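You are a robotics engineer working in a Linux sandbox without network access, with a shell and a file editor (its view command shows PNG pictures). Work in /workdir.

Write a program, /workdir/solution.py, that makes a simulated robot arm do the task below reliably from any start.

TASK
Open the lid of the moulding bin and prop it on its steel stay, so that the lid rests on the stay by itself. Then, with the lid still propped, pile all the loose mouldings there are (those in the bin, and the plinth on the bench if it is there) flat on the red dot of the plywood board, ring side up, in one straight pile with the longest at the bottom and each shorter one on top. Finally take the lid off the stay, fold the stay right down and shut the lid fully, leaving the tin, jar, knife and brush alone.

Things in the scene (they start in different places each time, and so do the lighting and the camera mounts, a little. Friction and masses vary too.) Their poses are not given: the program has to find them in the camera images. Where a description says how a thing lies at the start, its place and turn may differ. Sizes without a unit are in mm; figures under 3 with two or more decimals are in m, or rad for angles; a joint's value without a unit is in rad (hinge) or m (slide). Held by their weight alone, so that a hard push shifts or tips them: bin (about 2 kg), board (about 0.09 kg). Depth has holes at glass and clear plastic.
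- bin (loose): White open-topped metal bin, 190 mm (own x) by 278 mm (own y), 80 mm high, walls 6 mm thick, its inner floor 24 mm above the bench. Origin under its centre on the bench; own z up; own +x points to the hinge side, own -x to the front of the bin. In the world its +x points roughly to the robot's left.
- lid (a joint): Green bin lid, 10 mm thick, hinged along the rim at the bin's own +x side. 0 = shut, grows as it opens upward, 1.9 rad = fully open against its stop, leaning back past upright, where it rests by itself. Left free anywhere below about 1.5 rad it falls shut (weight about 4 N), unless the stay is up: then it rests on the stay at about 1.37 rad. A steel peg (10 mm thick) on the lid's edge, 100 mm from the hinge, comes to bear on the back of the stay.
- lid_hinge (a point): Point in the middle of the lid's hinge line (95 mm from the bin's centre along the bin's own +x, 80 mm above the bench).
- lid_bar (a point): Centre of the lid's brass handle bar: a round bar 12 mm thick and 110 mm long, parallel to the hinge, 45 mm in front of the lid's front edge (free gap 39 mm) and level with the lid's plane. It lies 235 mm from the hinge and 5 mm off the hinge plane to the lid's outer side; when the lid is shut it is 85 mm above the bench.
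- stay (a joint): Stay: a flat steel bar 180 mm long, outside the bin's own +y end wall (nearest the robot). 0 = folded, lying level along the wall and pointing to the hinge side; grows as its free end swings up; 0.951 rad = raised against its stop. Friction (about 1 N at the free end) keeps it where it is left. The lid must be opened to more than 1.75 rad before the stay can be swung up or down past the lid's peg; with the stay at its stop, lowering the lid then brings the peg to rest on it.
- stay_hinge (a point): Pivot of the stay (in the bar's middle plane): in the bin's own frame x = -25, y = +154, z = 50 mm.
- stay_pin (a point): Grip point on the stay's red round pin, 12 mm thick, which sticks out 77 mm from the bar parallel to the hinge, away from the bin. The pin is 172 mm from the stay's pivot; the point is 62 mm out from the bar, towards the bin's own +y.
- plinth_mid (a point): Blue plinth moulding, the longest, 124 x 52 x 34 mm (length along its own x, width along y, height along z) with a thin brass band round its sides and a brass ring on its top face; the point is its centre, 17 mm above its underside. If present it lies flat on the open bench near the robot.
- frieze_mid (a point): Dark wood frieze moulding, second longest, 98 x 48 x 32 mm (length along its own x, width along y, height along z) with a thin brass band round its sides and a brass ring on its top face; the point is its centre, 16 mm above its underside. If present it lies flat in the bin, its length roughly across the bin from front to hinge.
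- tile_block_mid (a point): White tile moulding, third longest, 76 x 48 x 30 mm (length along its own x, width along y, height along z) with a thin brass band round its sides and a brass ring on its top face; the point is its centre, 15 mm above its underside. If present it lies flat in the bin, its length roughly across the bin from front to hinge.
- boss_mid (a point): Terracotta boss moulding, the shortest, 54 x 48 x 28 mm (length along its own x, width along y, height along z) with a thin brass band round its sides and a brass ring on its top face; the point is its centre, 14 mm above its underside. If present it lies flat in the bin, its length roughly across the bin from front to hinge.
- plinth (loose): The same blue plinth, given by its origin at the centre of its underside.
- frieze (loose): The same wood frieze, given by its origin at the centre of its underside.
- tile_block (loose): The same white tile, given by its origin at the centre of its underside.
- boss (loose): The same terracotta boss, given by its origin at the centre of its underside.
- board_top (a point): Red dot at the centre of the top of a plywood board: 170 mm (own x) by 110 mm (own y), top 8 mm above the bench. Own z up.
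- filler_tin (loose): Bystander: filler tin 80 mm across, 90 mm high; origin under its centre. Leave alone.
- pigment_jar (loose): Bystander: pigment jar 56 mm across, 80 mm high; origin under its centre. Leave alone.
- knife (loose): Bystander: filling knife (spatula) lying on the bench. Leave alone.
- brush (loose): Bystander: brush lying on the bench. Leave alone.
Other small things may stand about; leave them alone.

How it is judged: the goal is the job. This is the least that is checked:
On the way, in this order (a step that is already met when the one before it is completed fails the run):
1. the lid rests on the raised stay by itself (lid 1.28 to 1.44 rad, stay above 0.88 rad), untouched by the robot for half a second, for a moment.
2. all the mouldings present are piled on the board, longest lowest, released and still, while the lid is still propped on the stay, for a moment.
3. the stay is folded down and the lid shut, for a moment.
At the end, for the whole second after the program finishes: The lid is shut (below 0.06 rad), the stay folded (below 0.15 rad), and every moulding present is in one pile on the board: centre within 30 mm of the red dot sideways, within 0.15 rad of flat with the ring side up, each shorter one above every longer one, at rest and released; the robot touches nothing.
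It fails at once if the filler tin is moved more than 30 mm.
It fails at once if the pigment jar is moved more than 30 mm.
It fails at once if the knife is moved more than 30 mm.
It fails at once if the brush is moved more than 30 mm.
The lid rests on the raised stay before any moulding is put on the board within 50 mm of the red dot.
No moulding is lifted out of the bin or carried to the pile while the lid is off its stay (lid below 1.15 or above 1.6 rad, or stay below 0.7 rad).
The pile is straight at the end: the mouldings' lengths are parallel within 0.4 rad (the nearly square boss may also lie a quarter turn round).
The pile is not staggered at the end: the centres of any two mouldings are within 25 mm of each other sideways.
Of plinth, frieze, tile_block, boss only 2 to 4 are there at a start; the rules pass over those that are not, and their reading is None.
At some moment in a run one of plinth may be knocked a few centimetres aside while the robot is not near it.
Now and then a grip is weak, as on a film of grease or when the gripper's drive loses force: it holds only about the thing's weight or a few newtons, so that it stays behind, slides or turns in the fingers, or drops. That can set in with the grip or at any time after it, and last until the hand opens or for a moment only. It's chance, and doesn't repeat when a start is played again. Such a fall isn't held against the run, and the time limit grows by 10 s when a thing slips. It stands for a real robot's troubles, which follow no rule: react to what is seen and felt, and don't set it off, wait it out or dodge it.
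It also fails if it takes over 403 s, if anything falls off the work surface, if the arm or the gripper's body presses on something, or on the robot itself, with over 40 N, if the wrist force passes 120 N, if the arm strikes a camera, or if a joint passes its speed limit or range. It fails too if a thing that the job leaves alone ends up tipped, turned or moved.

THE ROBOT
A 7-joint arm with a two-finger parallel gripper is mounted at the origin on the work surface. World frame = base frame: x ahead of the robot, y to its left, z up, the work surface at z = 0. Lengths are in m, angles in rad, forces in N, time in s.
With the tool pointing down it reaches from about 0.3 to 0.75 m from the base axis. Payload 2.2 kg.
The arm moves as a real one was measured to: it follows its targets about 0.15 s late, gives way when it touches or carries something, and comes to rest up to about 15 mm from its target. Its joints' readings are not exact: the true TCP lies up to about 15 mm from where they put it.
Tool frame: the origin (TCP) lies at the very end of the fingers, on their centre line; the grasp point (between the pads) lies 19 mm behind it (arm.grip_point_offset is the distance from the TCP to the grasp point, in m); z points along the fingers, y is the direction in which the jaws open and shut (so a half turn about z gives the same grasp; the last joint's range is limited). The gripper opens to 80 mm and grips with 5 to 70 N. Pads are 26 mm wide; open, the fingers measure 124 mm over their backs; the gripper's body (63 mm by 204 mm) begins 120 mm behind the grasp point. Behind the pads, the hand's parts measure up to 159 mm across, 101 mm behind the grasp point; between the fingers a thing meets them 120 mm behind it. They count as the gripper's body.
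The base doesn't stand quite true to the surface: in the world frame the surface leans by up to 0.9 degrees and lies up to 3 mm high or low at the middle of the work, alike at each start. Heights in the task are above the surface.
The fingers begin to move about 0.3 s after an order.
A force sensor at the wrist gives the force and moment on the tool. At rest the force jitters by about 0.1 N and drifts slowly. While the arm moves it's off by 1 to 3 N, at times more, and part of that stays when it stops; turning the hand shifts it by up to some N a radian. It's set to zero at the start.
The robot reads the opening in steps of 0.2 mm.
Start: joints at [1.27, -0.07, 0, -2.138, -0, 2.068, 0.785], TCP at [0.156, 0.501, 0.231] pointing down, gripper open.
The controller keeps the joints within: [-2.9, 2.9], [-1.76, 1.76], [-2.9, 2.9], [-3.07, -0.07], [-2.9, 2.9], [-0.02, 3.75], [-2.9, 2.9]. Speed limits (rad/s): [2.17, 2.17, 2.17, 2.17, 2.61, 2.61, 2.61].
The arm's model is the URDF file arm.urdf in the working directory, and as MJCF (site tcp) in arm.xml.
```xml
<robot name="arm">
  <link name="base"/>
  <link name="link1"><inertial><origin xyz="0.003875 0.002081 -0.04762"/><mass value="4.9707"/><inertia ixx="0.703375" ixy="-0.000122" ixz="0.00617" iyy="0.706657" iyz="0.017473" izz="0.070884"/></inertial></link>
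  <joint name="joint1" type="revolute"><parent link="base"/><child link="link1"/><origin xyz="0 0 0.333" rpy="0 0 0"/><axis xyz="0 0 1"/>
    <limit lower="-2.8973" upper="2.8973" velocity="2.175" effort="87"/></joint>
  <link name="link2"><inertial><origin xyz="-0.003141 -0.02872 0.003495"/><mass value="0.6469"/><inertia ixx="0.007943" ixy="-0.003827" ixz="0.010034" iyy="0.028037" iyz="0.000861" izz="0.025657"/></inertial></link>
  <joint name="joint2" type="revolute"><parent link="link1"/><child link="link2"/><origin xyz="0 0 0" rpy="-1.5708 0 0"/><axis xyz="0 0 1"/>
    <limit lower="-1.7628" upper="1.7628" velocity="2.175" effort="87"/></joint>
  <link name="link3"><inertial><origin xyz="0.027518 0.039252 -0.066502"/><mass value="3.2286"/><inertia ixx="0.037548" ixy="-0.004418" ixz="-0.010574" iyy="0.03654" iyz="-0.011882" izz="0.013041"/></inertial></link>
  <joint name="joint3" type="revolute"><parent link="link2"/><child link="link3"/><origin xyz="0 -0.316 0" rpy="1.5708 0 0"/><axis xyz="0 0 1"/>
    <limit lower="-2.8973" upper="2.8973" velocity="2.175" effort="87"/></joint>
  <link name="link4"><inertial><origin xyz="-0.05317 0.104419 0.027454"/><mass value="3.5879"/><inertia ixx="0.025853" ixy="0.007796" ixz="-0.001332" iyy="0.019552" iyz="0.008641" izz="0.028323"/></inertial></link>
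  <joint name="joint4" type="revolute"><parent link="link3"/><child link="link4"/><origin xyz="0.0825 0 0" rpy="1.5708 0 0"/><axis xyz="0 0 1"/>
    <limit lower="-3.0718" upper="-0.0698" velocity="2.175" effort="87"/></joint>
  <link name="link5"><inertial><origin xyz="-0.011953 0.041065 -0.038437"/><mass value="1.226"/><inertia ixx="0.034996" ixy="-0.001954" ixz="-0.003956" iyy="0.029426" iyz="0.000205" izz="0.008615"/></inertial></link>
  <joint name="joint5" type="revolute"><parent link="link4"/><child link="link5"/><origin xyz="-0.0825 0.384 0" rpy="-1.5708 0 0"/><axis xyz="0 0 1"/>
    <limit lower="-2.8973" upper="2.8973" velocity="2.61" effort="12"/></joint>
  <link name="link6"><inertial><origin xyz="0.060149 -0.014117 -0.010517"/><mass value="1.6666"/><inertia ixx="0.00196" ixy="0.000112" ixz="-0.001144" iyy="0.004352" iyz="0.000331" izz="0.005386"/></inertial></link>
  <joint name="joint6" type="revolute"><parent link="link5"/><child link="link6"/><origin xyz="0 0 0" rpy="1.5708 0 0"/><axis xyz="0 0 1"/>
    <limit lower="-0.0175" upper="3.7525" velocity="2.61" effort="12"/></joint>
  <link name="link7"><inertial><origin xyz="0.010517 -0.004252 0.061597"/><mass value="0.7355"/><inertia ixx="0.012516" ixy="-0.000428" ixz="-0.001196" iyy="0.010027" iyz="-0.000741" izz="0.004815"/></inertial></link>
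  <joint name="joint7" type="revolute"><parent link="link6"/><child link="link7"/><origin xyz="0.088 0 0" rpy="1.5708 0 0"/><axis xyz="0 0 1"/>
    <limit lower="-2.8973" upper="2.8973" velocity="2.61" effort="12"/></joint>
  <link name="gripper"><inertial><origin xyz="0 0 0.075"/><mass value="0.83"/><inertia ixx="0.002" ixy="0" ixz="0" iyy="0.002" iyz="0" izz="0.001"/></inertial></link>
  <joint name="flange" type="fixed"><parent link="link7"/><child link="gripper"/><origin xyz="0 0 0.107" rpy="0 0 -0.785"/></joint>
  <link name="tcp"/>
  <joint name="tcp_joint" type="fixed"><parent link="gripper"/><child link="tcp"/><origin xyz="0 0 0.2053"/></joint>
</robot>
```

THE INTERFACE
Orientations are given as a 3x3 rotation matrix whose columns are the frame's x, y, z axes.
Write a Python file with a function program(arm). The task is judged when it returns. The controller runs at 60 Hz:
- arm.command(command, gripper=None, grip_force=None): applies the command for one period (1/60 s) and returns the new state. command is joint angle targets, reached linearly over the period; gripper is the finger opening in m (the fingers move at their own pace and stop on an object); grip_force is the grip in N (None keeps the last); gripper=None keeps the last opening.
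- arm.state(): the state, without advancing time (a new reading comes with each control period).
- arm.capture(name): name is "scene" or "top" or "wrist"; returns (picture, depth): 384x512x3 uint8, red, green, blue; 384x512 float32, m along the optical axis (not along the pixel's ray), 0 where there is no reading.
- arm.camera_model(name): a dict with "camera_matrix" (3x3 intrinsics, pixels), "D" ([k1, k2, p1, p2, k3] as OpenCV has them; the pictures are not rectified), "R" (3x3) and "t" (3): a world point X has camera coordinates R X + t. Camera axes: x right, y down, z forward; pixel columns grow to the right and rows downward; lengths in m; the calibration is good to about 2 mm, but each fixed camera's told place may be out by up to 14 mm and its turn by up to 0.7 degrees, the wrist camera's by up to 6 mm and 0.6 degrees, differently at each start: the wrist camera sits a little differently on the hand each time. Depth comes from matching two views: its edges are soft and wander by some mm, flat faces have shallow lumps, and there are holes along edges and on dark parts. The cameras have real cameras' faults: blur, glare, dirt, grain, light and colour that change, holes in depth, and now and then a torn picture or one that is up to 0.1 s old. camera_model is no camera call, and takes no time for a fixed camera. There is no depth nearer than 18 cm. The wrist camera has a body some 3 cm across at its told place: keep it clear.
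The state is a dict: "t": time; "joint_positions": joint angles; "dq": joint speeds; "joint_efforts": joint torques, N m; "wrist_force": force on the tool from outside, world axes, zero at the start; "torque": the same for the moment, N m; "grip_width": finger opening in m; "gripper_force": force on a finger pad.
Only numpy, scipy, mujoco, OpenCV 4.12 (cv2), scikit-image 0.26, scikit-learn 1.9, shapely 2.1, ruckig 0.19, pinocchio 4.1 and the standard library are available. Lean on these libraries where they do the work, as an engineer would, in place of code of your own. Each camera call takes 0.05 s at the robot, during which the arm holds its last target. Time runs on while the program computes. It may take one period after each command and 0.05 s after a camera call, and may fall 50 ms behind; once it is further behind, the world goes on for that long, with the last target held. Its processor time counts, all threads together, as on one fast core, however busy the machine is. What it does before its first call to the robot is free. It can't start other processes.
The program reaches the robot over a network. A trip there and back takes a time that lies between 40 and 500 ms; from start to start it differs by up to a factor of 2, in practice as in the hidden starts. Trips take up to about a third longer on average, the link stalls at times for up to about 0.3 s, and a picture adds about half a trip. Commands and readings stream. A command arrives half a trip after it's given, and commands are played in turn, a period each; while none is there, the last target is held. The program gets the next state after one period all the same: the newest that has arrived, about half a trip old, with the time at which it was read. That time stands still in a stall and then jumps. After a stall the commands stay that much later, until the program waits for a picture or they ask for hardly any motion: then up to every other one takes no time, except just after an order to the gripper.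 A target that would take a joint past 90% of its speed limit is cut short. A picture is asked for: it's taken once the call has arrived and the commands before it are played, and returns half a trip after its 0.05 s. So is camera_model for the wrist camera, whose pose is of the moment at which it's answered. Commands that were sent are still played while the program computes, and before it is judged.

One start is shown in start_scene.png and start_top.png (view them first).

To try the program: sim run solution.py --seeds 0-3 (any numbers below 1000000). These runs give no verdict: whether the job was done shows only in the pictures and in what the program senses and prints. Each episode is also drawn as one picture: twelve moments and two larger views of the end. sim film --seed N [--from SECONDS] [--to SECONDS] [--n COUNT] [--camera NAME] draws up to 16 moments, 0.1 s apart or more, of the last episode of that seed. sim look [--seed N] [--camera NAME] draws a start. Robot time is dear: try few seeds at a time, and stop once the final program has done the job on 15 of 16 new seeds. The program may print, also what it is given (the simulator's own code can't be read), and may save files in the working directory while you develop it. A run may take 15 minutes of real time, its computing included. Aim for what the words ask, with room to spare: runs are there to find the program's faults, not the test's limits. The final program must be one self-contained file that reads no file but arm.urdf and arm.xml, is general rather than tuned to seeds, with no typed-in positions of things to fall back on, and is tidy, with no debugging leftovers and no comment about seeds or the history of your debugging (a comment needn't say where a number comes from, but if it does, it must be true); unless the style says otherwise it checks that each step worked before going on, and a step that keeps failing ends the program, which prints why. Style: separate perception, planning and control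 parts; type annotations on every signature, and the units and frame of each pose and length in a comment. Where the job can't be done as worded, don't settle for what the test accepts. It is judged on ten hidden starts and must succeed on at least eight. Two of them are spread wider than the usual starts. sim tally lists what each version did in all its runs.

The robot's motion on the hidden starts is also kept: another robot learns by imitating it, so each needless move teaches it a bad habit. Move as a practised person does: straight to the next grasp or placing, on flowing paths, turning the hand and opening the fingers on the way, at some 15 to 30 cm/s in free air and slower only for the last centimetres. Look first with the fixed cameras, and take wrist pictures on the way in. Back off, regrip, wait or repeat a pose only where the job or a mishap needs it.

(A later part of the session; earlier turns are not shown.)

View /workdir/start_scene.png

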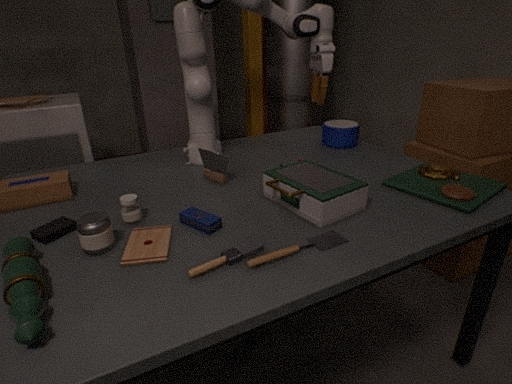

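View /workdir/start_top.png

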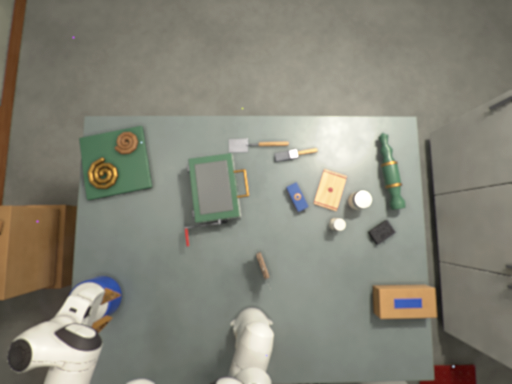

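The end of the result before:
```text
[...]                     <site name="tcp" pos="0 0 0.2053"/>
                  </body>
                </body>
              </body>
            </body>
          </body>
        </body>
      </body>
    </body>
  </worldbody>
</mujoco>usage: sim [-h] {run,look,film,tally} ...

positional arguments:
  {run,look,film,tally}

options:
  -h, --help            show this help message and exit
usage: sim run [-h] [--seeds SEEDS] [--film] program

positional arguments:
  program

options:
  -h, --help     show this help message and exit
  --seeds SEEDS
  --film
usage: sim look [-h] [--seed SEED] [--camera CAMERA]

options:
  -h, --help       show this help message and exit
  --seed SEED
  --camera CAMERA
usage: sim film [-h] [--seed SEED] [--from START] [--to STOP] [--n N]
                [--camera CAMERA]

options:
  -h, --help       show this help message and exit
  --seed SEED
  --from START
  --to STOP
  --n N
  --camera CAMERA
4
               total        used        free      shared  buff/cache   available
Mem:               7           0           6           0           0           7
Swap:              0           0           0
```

```bash
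cd /workdir; ls pics; sim look --seed 0; sim look --seed 1 --camera top; sim look --seed 1 --camera wrist; sim tally; ls pics; python3 -c "import cv2, matplotlib; print('ok')"; which python3; python3 --version; pip list 2>/dev/null
```

```text
picture: /workdir/pics/look_1.png
picture: /workdir/pics/look_2.png
picture: /workdir/pics/look_3.png
no runs yet
look_1.png
look_2.png
look_3.png
/bin/python3
Python 3.13.15
Traceback (most recent call last):
  File "<string>", line 1, in <module>
    import cv2, matplotlib; print('ok')
    ^^^^^^^^^^^^^^^^^^^^^^
ModuleNotFoundError: No module named 'matplotlib'
```

View /workdir/pics/look_1.png

View /workdir/pics/look_2.png

View /workdir/pics/look_3.png

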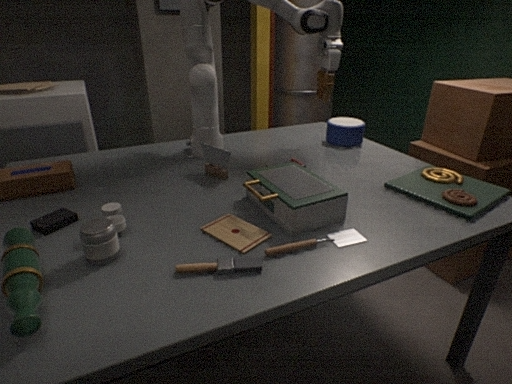

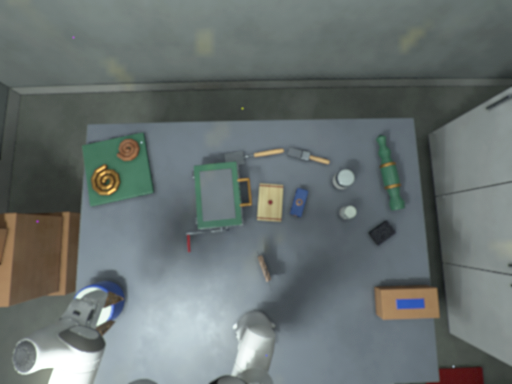

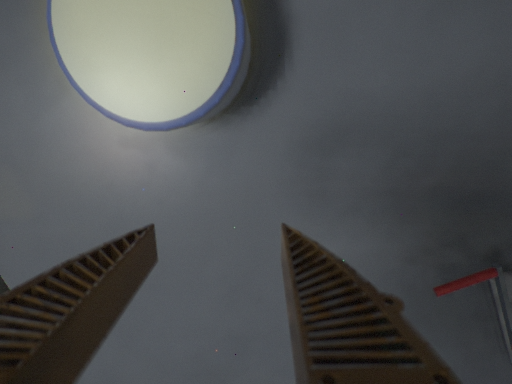

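```bash
cd /workdir; mkdir -p data dev; cat > dev/grab.py <<'E'
import numpy as np, pickle, os, time
def program(arm):
    d={'state':arm.state()}
    for c in ('scene','top','wrist'):
        d[c]=[arm.capture(c) for _ in range(3 if c!='wrist' else 1)]
        d[c+'_m']=arm.camera_model(c)
    d['state2']=arm.state()
    n=0
    while True:
        try:
            f=open('data/start_%02d.pkl'%n,'xb'); break
        except FileExistsError: n+=1
    pickle.dump(d,f); f.close()
    print(n, d['state'], d['state2']['t'], [a for a in dir(arm) if not a.startswith('_')], arm.grip_point_offset)
    if n==0:
        for c in ('scene','top','wrist'): print(d[c+'_m'])
E
time sim run dev/grab.py --seeds 0-1; ls data pics
```

```text
seed 0: ran (3.89 s)
  peaks (forces smoothed over 0.04 s; joint_speed as a share of its limit): {'wrist_N': 0.03, 'joint_speed': 0.0}
  printed:
    1 {'t': 0.0, 'joint_positions': array([ 1.26999577e+00, -7.08817153e-02,  7.59299275e-06, -2.14018918e+00,
           -1.06305851e-07,  2.06794230e+00,  7.85007678e-01]), 'dq': array([-0.00389434, -0.00196675, -0.00322694, -0.00032122,  0.00184495,
            0.00600707,  0.00061955]), 'joint_efforts': array([-3.48814343e-01, -2.76571299e+01, -4.23888860e-01,  2.30099656e+01,
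            5.60485159e-01,  2.47537687e+00,  2.31531718e-02]), 'wrist_force': array([0., 0., 0.]), 'torque': array([-0.00252543, -0.00163354, -0.00379865]), 'gripper_force': 0.0, 'grip_width': 0.080541} 2.5 ['PlanningError', 'camera_model', 'capture', 'command', 'grip_point_offset', 'state'] 0.0189
seed 1: ran (3.28 s)
  peaks (forces smoothed over 0.04 s; joint_speed as a share of its limit): {'wrist_N': 0.03, 'joint_speed': 0.0}
  printed:
    0 {'t': 0.0, 'joint_positions': array([ 1.27000062e+00, -7.08772714e-02,  8.30595362e-07, -2.14019401e+00,
            1.26348436e-06,  2.06795513e+00,  7.84998094e-01]), 'dq': array([-0.00332967, -0.00053267,  0.00414041,  0.0030194 ,  0.00232968,
            0.00307594,  0.00172586]), 'joint_efforts': array([-3.47503464e-01, -2.76473757e+01, -4.19199670e-01,  2.30215768e+01,
            5.69174058e-01,  2.47912315e+00,  2.30004476e-02]), 'wrist_force': array([0., 0., 0.]), 'torque': array([ 0.00374854, -0.0085765 ,  0.00253744]), 'gripper_force': 0.0, 'grip_width': 0.080541} 1.9083 ['PlanningError', 'camera_model', 'capture', 'command', 'grip_point_offset', 'state'] 0.0189
    {'camera_matrix': array([[343.84,   0.  , 256.3 ],
           [  0.  , 343.68, 191.82],
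           [  0.  ,   0.  ,   1.  ]]), 'D': array([-0.028 ,  0.0185,  0.    ,  0.    ,  0.    ]), 'R': array([[ 0.45292367,  0.8915279 ,  0.0061765 ],
           [ 0.35265403, -0.17278771, -0.91966273],
           [-0.81883776,  0.41871519, -0.39266055]]), 't': array([-0.23880958, -0.14519547,  1.53863964])}
    {'camera_matrix': array([[267.2       ,   0.        , 259.84285714],
           [  0.        , 267.2       , 192.64285714],
           [  0.        ,   0.        ,   1.        ]]), 'D': array([-0.0207,  0.    ,  0.    ,  0.    ,  0.    ]), 'R': array([[-0.01984795, -0.9997718 , -0.00789988],
           [-0.99243189,  0.02065871, -0.12104613],
           [ 0.12118171,  0.00543757, -0.99261545]]), 't': array([-0.00838186,  0.57805713,  1.1714158 ])}
    {'camera_matrix': array([[314.144,   0.   , 261.828],
           [  0.   , 313.744, 194.684],
           [  0.   ,   0.   ,   1.   ]]), 'D': array([-5.493e-02,  6.111e-02, -2.000e-05,  1.050e-03, -2.057e-02]), 'R': array([[ 0.95488634, -0.29696941,  0.00111745],
           [-0.28613989, -0.91904471,  0.2710734 ],
           [-0.07947353, -0.25916403, -0.96255803]]), 't': array([-0.02343861,  0.46979312,  0.56406509])}
2 run
data:
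start_00.pkl
start_01.pkl

pics:
look_1.png
look_2.png
look_3.png

real	0m5.410s
user	0m0.027s
sys	0m0.004s
```

```bash
cd /workdir; mv data/start_00.pkl data/s1.pkl; mv data/start_01.pkl data/s0.pkl
sed -i 's/    print(n, d.*/    print(n, d["state2"]["t"])/; s/if n==0:/if False:/; s/range(3 if/range(2 if/' dev/grab.py
sim run dev/grab.py --seeds 2-17 > /tmp/o.txt; cat /tmp/o.txt | grep -v peaks | tr '\n' ' '
python3 - <<'E'
import re,os
t=open('/tmp/o.txt').read()
for s,n in re.findall(r'seed (\d+):.*?printed:\s+(\d+)',t,re.S): os.rename('data/start_%02d.pkl'%int(n),'data/s%s.pkl'%s)
E
ls data
python3 - <<'E'
import pickle,cv2,numpy as np
ims=[];sc=[]
for s in range(18):
    d=pickle.load(open(f'data/s{s}.pkl','rb'))
    im=d['top'][0][0][100:330,130:420]
    ims.append(cv2.resize(im,None,fx=1.5,fy=1.5,interpolation=cv2.INTER_CUBIC))
    sc.append(cv2.resize(d['scene'][0][0][110:340,70:410],None,fx=1.3,fy=1.3,interpolation=cv2.INTER_CUBIC))
ims+= [ims[0]*0]*2; sc+=[sc[0]*0]*2
cv2.imwrite('pics/tops.png',np.vstack([np.hstack(ims[i:i+4]) for i in range(0,20,4)])[...,::-1])
cv2.imwrite('pics/scs.png',np.vstack([np.hstack(sc[i:i+4]) for i in range(0,20,4)])[...,::-1])
E
```

View /workdir/pics/tops.png

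View /workdir/pics/scs.png

```text
seed 2: ran (3.43 s)   printed:     2 2.025 seed 3: ran (2.77 s)   printed:     0 1.4 seed 4: ran (3.57 s)   printed:     3 2.15 seed 5: ran (3.19 s)   printed:     1 1.8083 seed 6: ran (3.36 s)   printed:     4 1.9667 seed 7: ran (3.53 s)   printed:     6 2.125 seed 8: ran (2.87 s)   printed:     5 1.5 seed 9: ran (3.34 s)   printed:     7 1.9333 seed 10: ran (3.69 s)   printed:     9 2.2333 seed 11: ran (2.95 s)   printed:     8 1.5583 seed 12: ran (3.23 s)   printed:     10 1.8333 seed 13: ran (3.61 s)   printed:     11 2.1833 seed 14: ran (3.23 s)   printed:     12 1.8333 seed 15: ran (2.81 s)   printed:     13 1.4417 seed 16: ran (3.33 s)   printed:     14 1.9167 seed 17: ran (2.68 s)   printed:     15 1.325 16 run s0.pkl
s1.pkl
s10.pkl
s11.pkl
s12.pkl
s13.pkl
s14.pkl
s15.pkl
s16.pkl
s17.pkl
s2.pkl
s3.pkl
s4.pkl
s5.pkl
s6.pkl
s7.pkl
s8.pkl
s9.pkl
```

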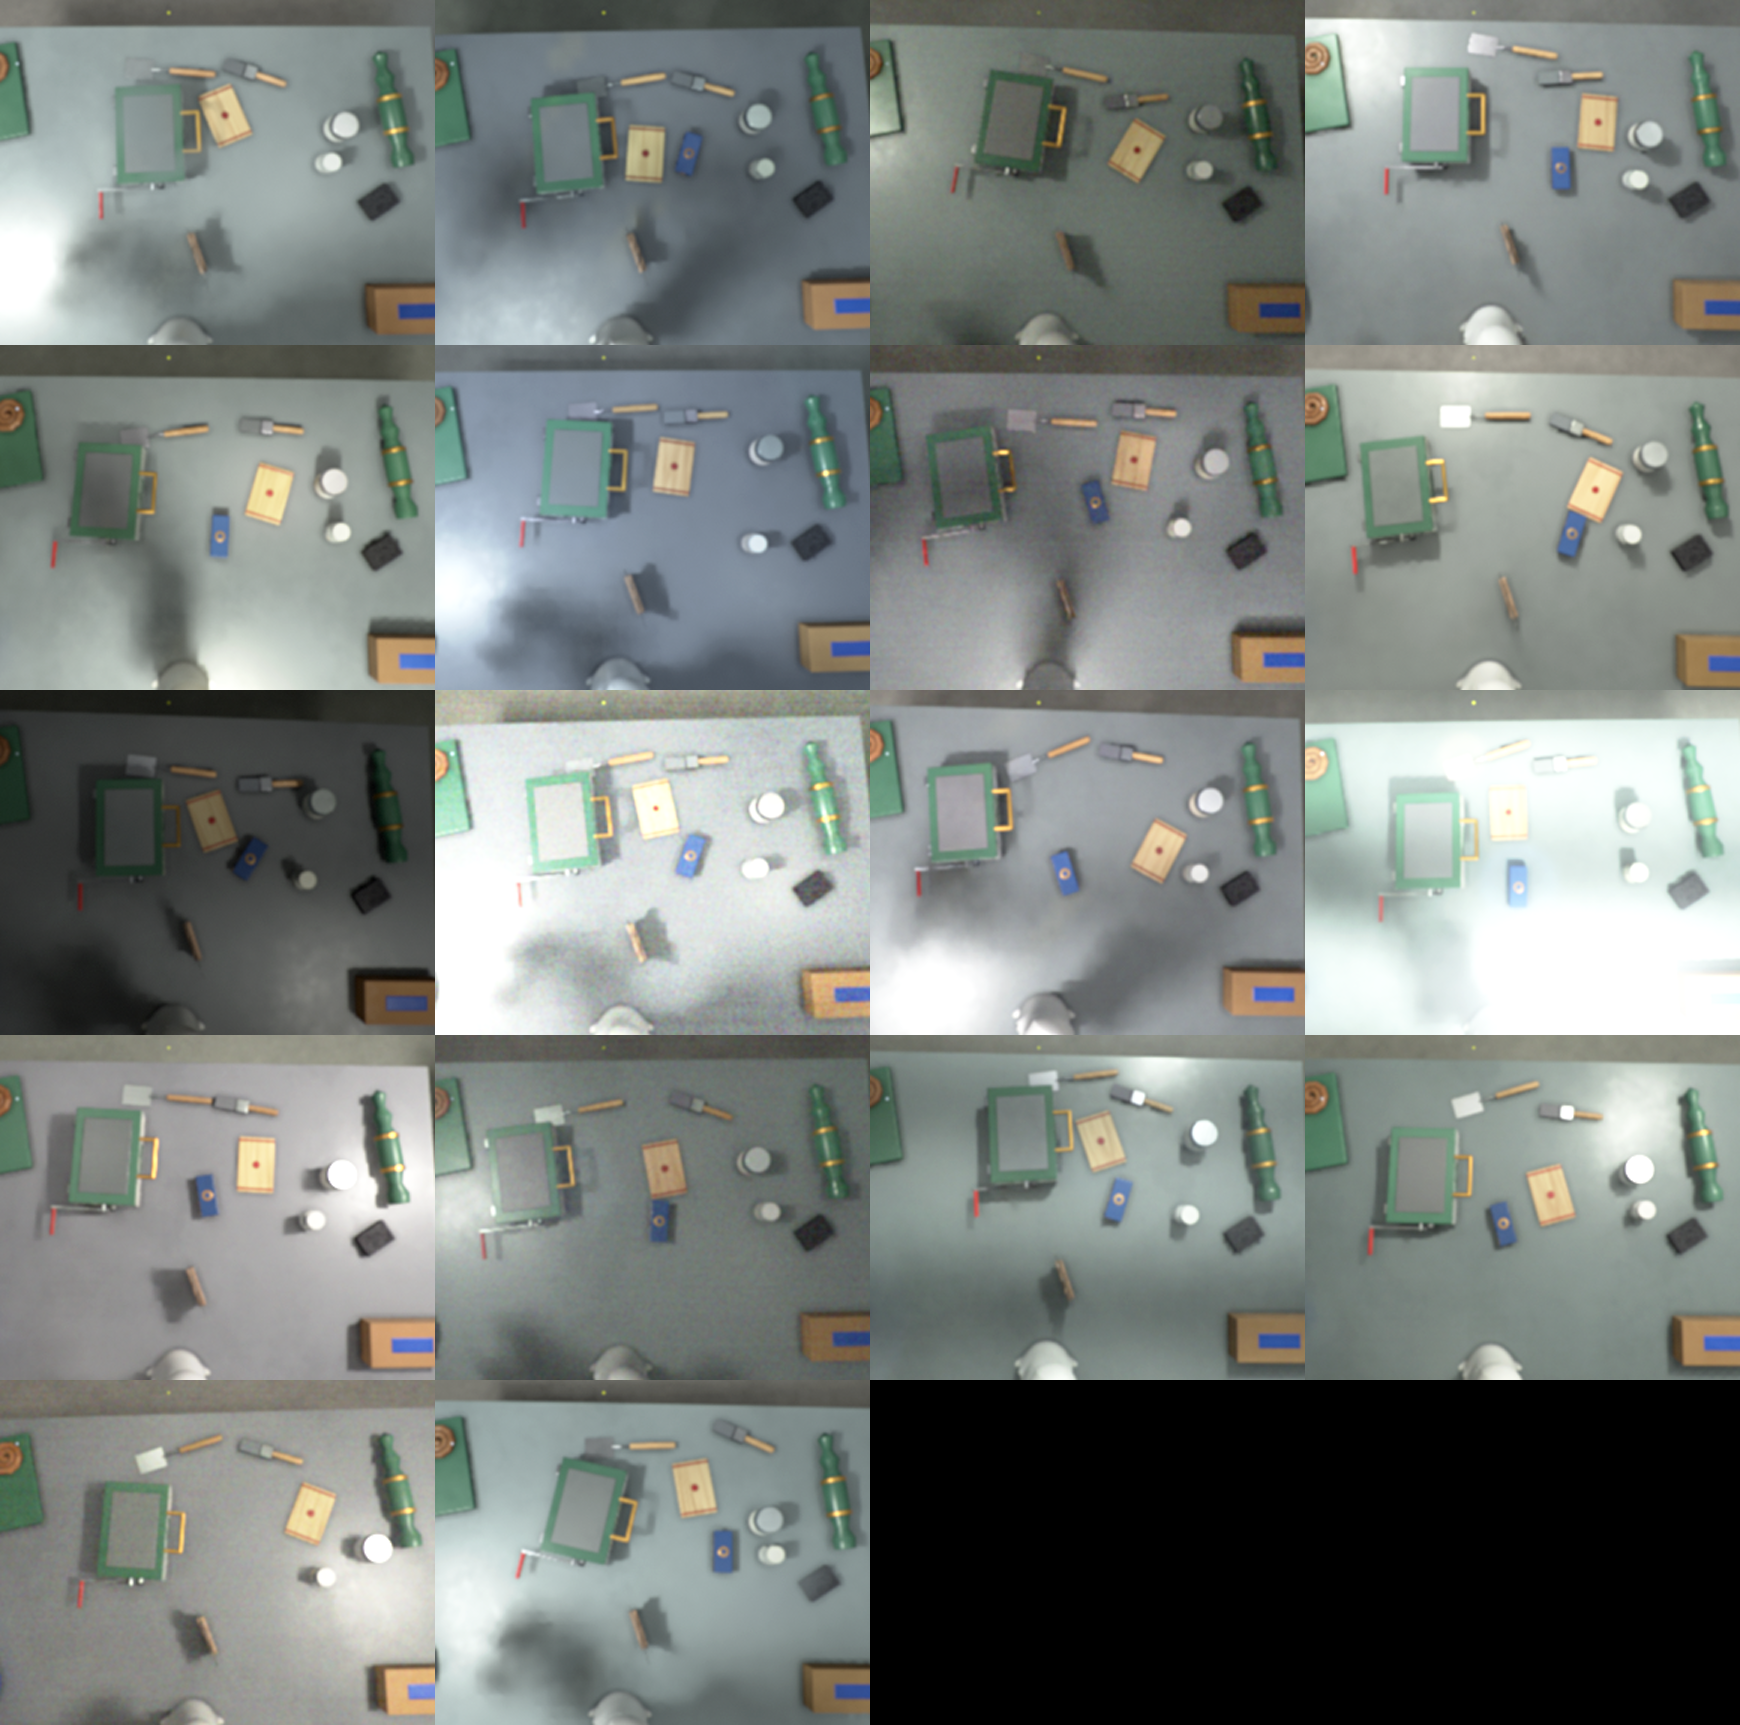

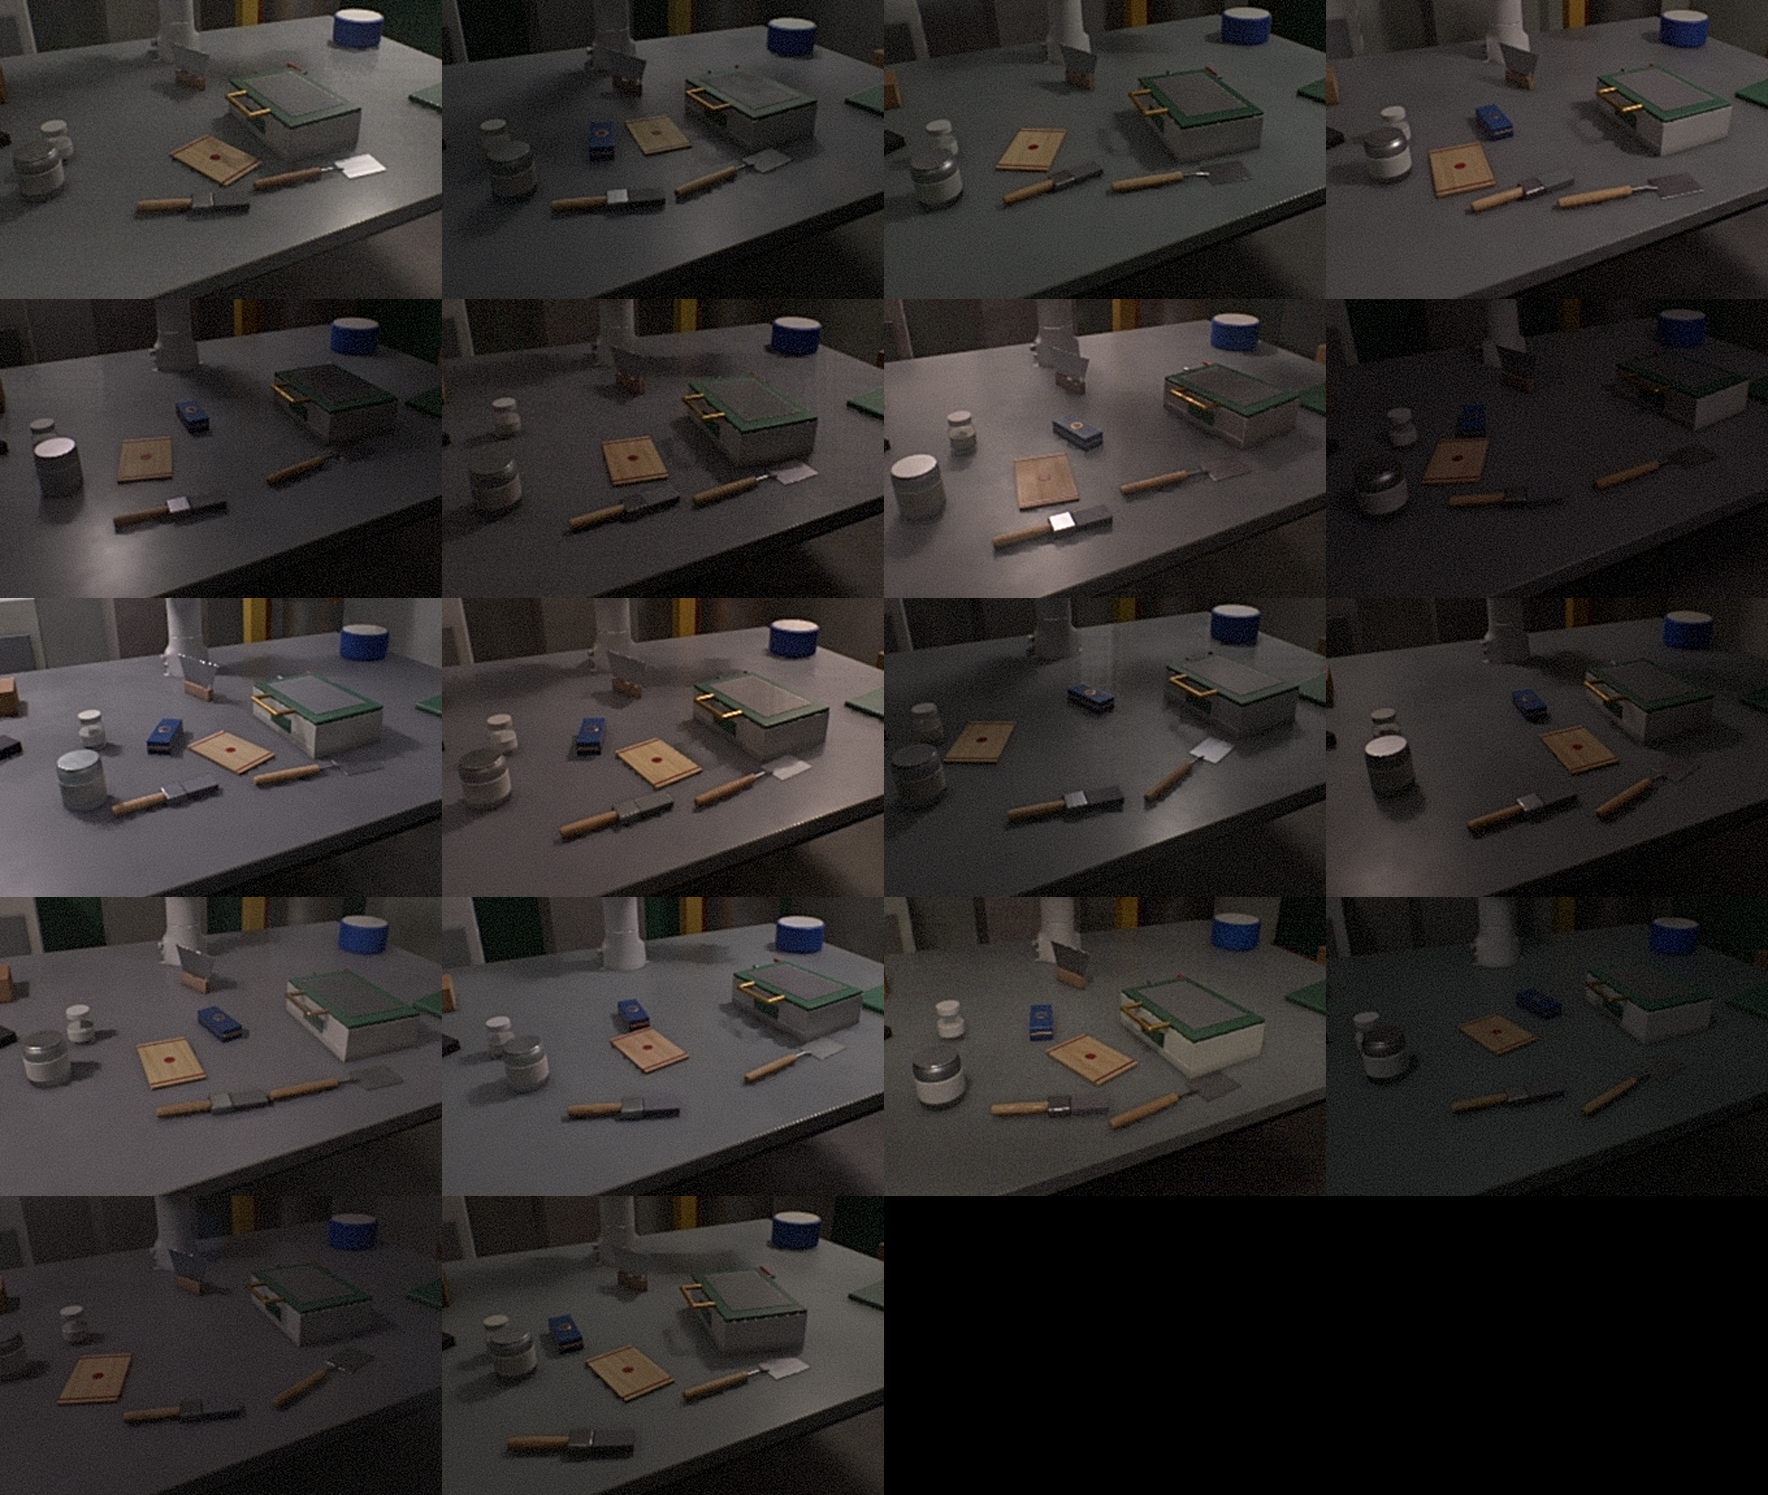

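```bash
cd /workdir; cat > dev/u.py <<'E'
import pickle,cv2,numpy as np
def cloud(depth,m):
    h,w=depth.shape
    uv=np.stack(np.meshgrid(np.arange(w),np.arange(h)),-1).reshape(-1,1,2).astype(np.float64)
    n=cv2.undistortPoints(uv,m['camera_matrix'],m['D']).reshape(h,w,2)
    P=np.dstack([n*depth[...,None],depth])
    return (P-m['t'])@m['R']
def hcol(z,valid,lo=-0.02,hi=0.12):
    c=cv2.applyColorMap((np.clip((z-lo)/(hi-lo),0,1)*255).astype(np.uint8),cv2.COLORMAP_TURBO); c[~valid]=0
    return c
E
python3 - <<'E'
import sys; sys.path.insert(0,'dev')
from u import *
rows=[]
for s in (1,8,11):
    d=pickle.load(open(f'data/s{s}.pkl','rb'))
    r=[]
    for c in ('top','scene','wrist'):
        im,dep=d[c][0]; P=cloud(dep,d[c+'_m'])
        r.append(hcol(P[...,2],dep>0))
        m=d[c+'_m']; print(s,c,-m['R'].T@m['t'])
    rows.append(np.hstack(r))
cv2.imwrite('pics/a.png',np.vstack(rows))
import mujoco
M=mujoco.MjModel.from_xml_path('arm.xml');D=mujoco.MjData(M)
for s in range(8):
    d=pickle.load(open(f'data/s{s}.pkl','rb'))
    D.qpos[:]=d['state2']['joint_positions'];mujoco.mj_kinematics(M,D)
    R=D.site_xmat[0].reshape(3,3);p=D.site_xpos[0];m=d['wrist_m']
    print(R.T@(-m['R'].T@m['t']-p),np.round(R.T@m['R'].T,3).tolist())
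print(R,p)
E
```

View /workdir/pics/a.png

```text
1 top [ 0.43156179 -0.02669152  1.23267078]
1 scene [ 1.41926252 -0.45643439  0.47210723]
1 wrist [0.201636   0.57098571 0.41562315]
8 top [ 0.4675218  -0.02465417  1.23479259]
8 scene [ 1.45093191 -0.43335365  0.47301157]
8 wrist [0.20163247 0.5709832  0.41562612]
11 top [ 0.43849078 -0.03759955  1.2464196 ]
11 scene [ 1.40660646 -0.41878231  0.49722212]
11 wrist [0.20163394 0.57098478 0.41562759]
[ 0.08063905  0.0234119  -0.18523771] [[-0.001, -0.963, -0.27], [1.0, -0.001, 0.001], [-0.001, -0.27, 0.963]]
[ 0.08063718  0.02341477 -0.18524619] [[-0.001, -0.963, -0.27], [1.0, -0.001, 0.001], [-0.001, -0.27, 0.963]]
[ 0.0806382   0.02340485 -0.18525327] [[-0.001, -0.963, -0.27], [1.0, -0.001, 0.001], [-0.001, -0.27, 0.963]]
[ 0.08063651  0.02341462 -0.18523962] [[-0.001, -0.963, -0.27], [1.0, -0.001, 0.001], [-0.001, -0.27, 0.963]]
[ 0.08064098  0.02341336 -0.18524128] [[-0.001, -0.963, -0.27], [1.0, -0.001, 0.001], [-0.001, -0.27, 0.963]]
[ 0.08063756  0.02340405 -0.18524788] [[-0.001, -0.963, -0.27], [1.0, -0.001, 0.001], [-0.001, -0.27, 0.963]]
[ 0.08063972  0.02341287 -0.18524182] [[-0.001, -0.963, -0.27], [1.0, -0.001, 0.001], [-0.001, -0.27, 0.963]]
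[ 0.08064184  0.02341338 -0.18524497] [[-0.001, -0.963, -0.27], [1.0, -0.001, 0.001], [-0.001, -0.27, 0.963]]
[[ 2.96276078e-01  9.55102257e-01 -4.05277635e-04]
 [ 9.55101372e-01 -2.96276355e-01 -1.29987672e-03]
 [-1.36158937e-03 -1.95884977e-06 -9.99999073e-01]] [0.15530744 0.50066202 0.23049102]
```

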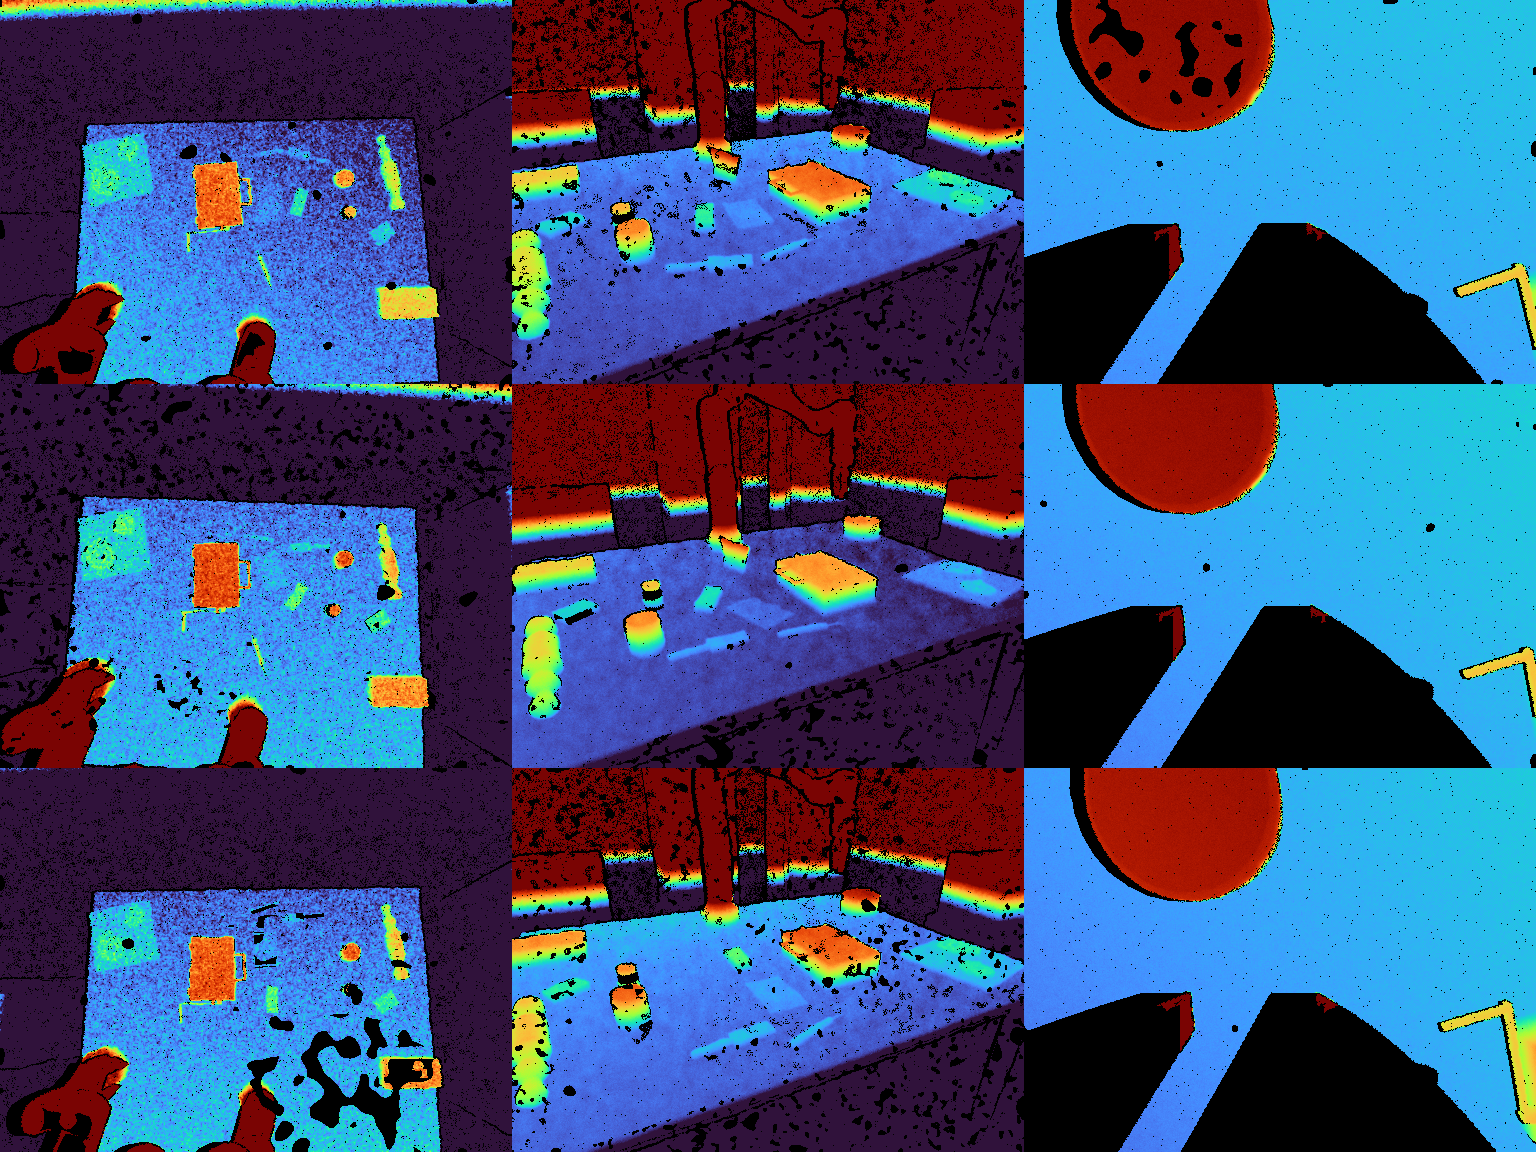

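```bash
cd /workdir; cat >> dev/u.py <<'E'
def fitplane(P,ok,tols=(0.04,0.02,0.01,0.006)):
    p=P[ok]; A=np.c_[p[:,:2],np.ones(len(p))]; c=np.zeros(3)
    for t in tols:
        k=abs(p[:,2]-A@c)<t; c=np.linalg.lstsq(A[k],p[k,2],rcond=None)[0]
    return c,np.std((p[:,2]-A@c)[k])
E
python3 - <<'E'
import sys; sys.path.insert(0,'dev')
from u import *
np.set_printoptions(precision=2,suppress=True)
tips=[];res=[]
for s in range(18):
    d=pickle.load(open(f'data/s{s}.pkl','rb'))
    out=[]
    for c in ('top','scene','wrist'):
        im,dep=d[c][0]; P=cloud(dep,d[c+'_m'])
        ok=dep>0
        if c!='wrist': ok&=(P[...,0]>0.15)&(P[...,0]<0.8)&(abs(P[...,1])<0.5)
        co,sd=fitplane(P,ok)
        x=(0.5,0,1) if c!='wrist' else (0.155,0.5,1)
        out.append(np.r_[np.degrees(co[:2]),co@x*1000,sd*1000])
        if s in(0,1,2): res.append(hcol(P[...,2]-P[...,:2]@co[:2]-co[2],dep>0,-0.01,0.01))
    print(s,*out)
    if s<8: tips.append(cv2.resize(im[200:290,120:340],None,fx=3,fy=3,interpolation=cv2.INTER_CUBIC)[...,::-1])
cv2.imwrite('pics/a.png',np.vstack([np.hstack(res[i:i+3]) for i in (0,3,6)]))
cv2.imwrite('pics/b.png',np.vstack([np.hstack(tips[i:i+2]) for i in (0,2,4,6)]))
E
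```

View /workdir/pics/a.png

View /workdir/pics/b.png

```text
0 [-0.76  0.05  6.66  3.28] [-1.13  0.48 24.05  2.04] [ 0.28  0.79 13.21  0.89]
1 [-0.75  0.57 -2.13  3.28] [-0.57  0.34 -1.22  2.12] [ 0.6   0.64 12.44  0.9 ]
2 [-0.36  0.1  17.27  3.28] [-0.66  0.6   0.03  2.06] [ 1.04  0.68 12.1   0.89]
3 [-0.68 -0.46 11.25  3.28] [-0.5  -0.28 -5.75  2.13] [ 0.47  0.67 15.18  0.89]
4 [-0.72  0.07 -8.6   3.27] [-1.08 -0.01 15.37  2.11] [0.61 0.62 5.78 0.93]
5 [-0.61  0.02 -7.14  3.26] [-0.94 -0.3   5.97  2.17] [0.83 0.75 8.87 0.9 ]
6 [-0.49 -0.48  7.75  3.27] [-0.33  0.04  5.34  2.1 ] [ 0.54  0.64 17.12  0.89]
7 [-0.13 -0.13  1.88  3.29] [-1.04  0.16  9.95  2.08] [ 0.78  0.39 12.58  0.9 ]
8 [-0.59 -0.09  6.37  3.27] [-0.27 -0.49 -9.62  2.29] [ 1.04  0.56 12.28  0.91]
9 [-0.58 -0.11  5.42  3.28] [-0.43  0.5   5.31  2.12] [ 0.98  1.06 11.83  0.89]
10 [-0.75  0.48  0.89  3.3 ] [-0.38  0.26  4.24  2.06] [0.49 0.83 9.39 0.91]
11 [-1.02 -0.08  3.39  3.3 ] [-0.96 -0.13  2.14  1.93] [ 1.22  0.5  10.24  0.91]
12 [-0.27  0.39 -3.15  3.29] [ -0.21  -0.36 -13.53   2.07] [ 0.49  0.75 16.15  0.89]
13 [-0.1   0.16  5.07  3.28] [-0.37 -0.1  -2.85  2.09] [ 1.14  0.97 13.14  0.9 ]
14 [-0.61 -0.16  4.37  3.3 ] [-0.53  0.58  5.51  2.14] [ 0.58  0.94 13.1   0.89]
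15 [-1.02  0.23  3.41  3.27] [-0.6   0.46 -2.27  1.94] [ 0.4   0.3  15.58  0.91]
16 [-0.56 -0.55  2.34  3.28] [-0.71  0.45 -5.52  2.  ] [ 0.89  0.54 14.99  0.91]
17 [-0.91  0.17 -0.76  3.29] [-0.55 -0.04  1.78  2.08] [ 1.03  0.68 14.86  0.89]
```

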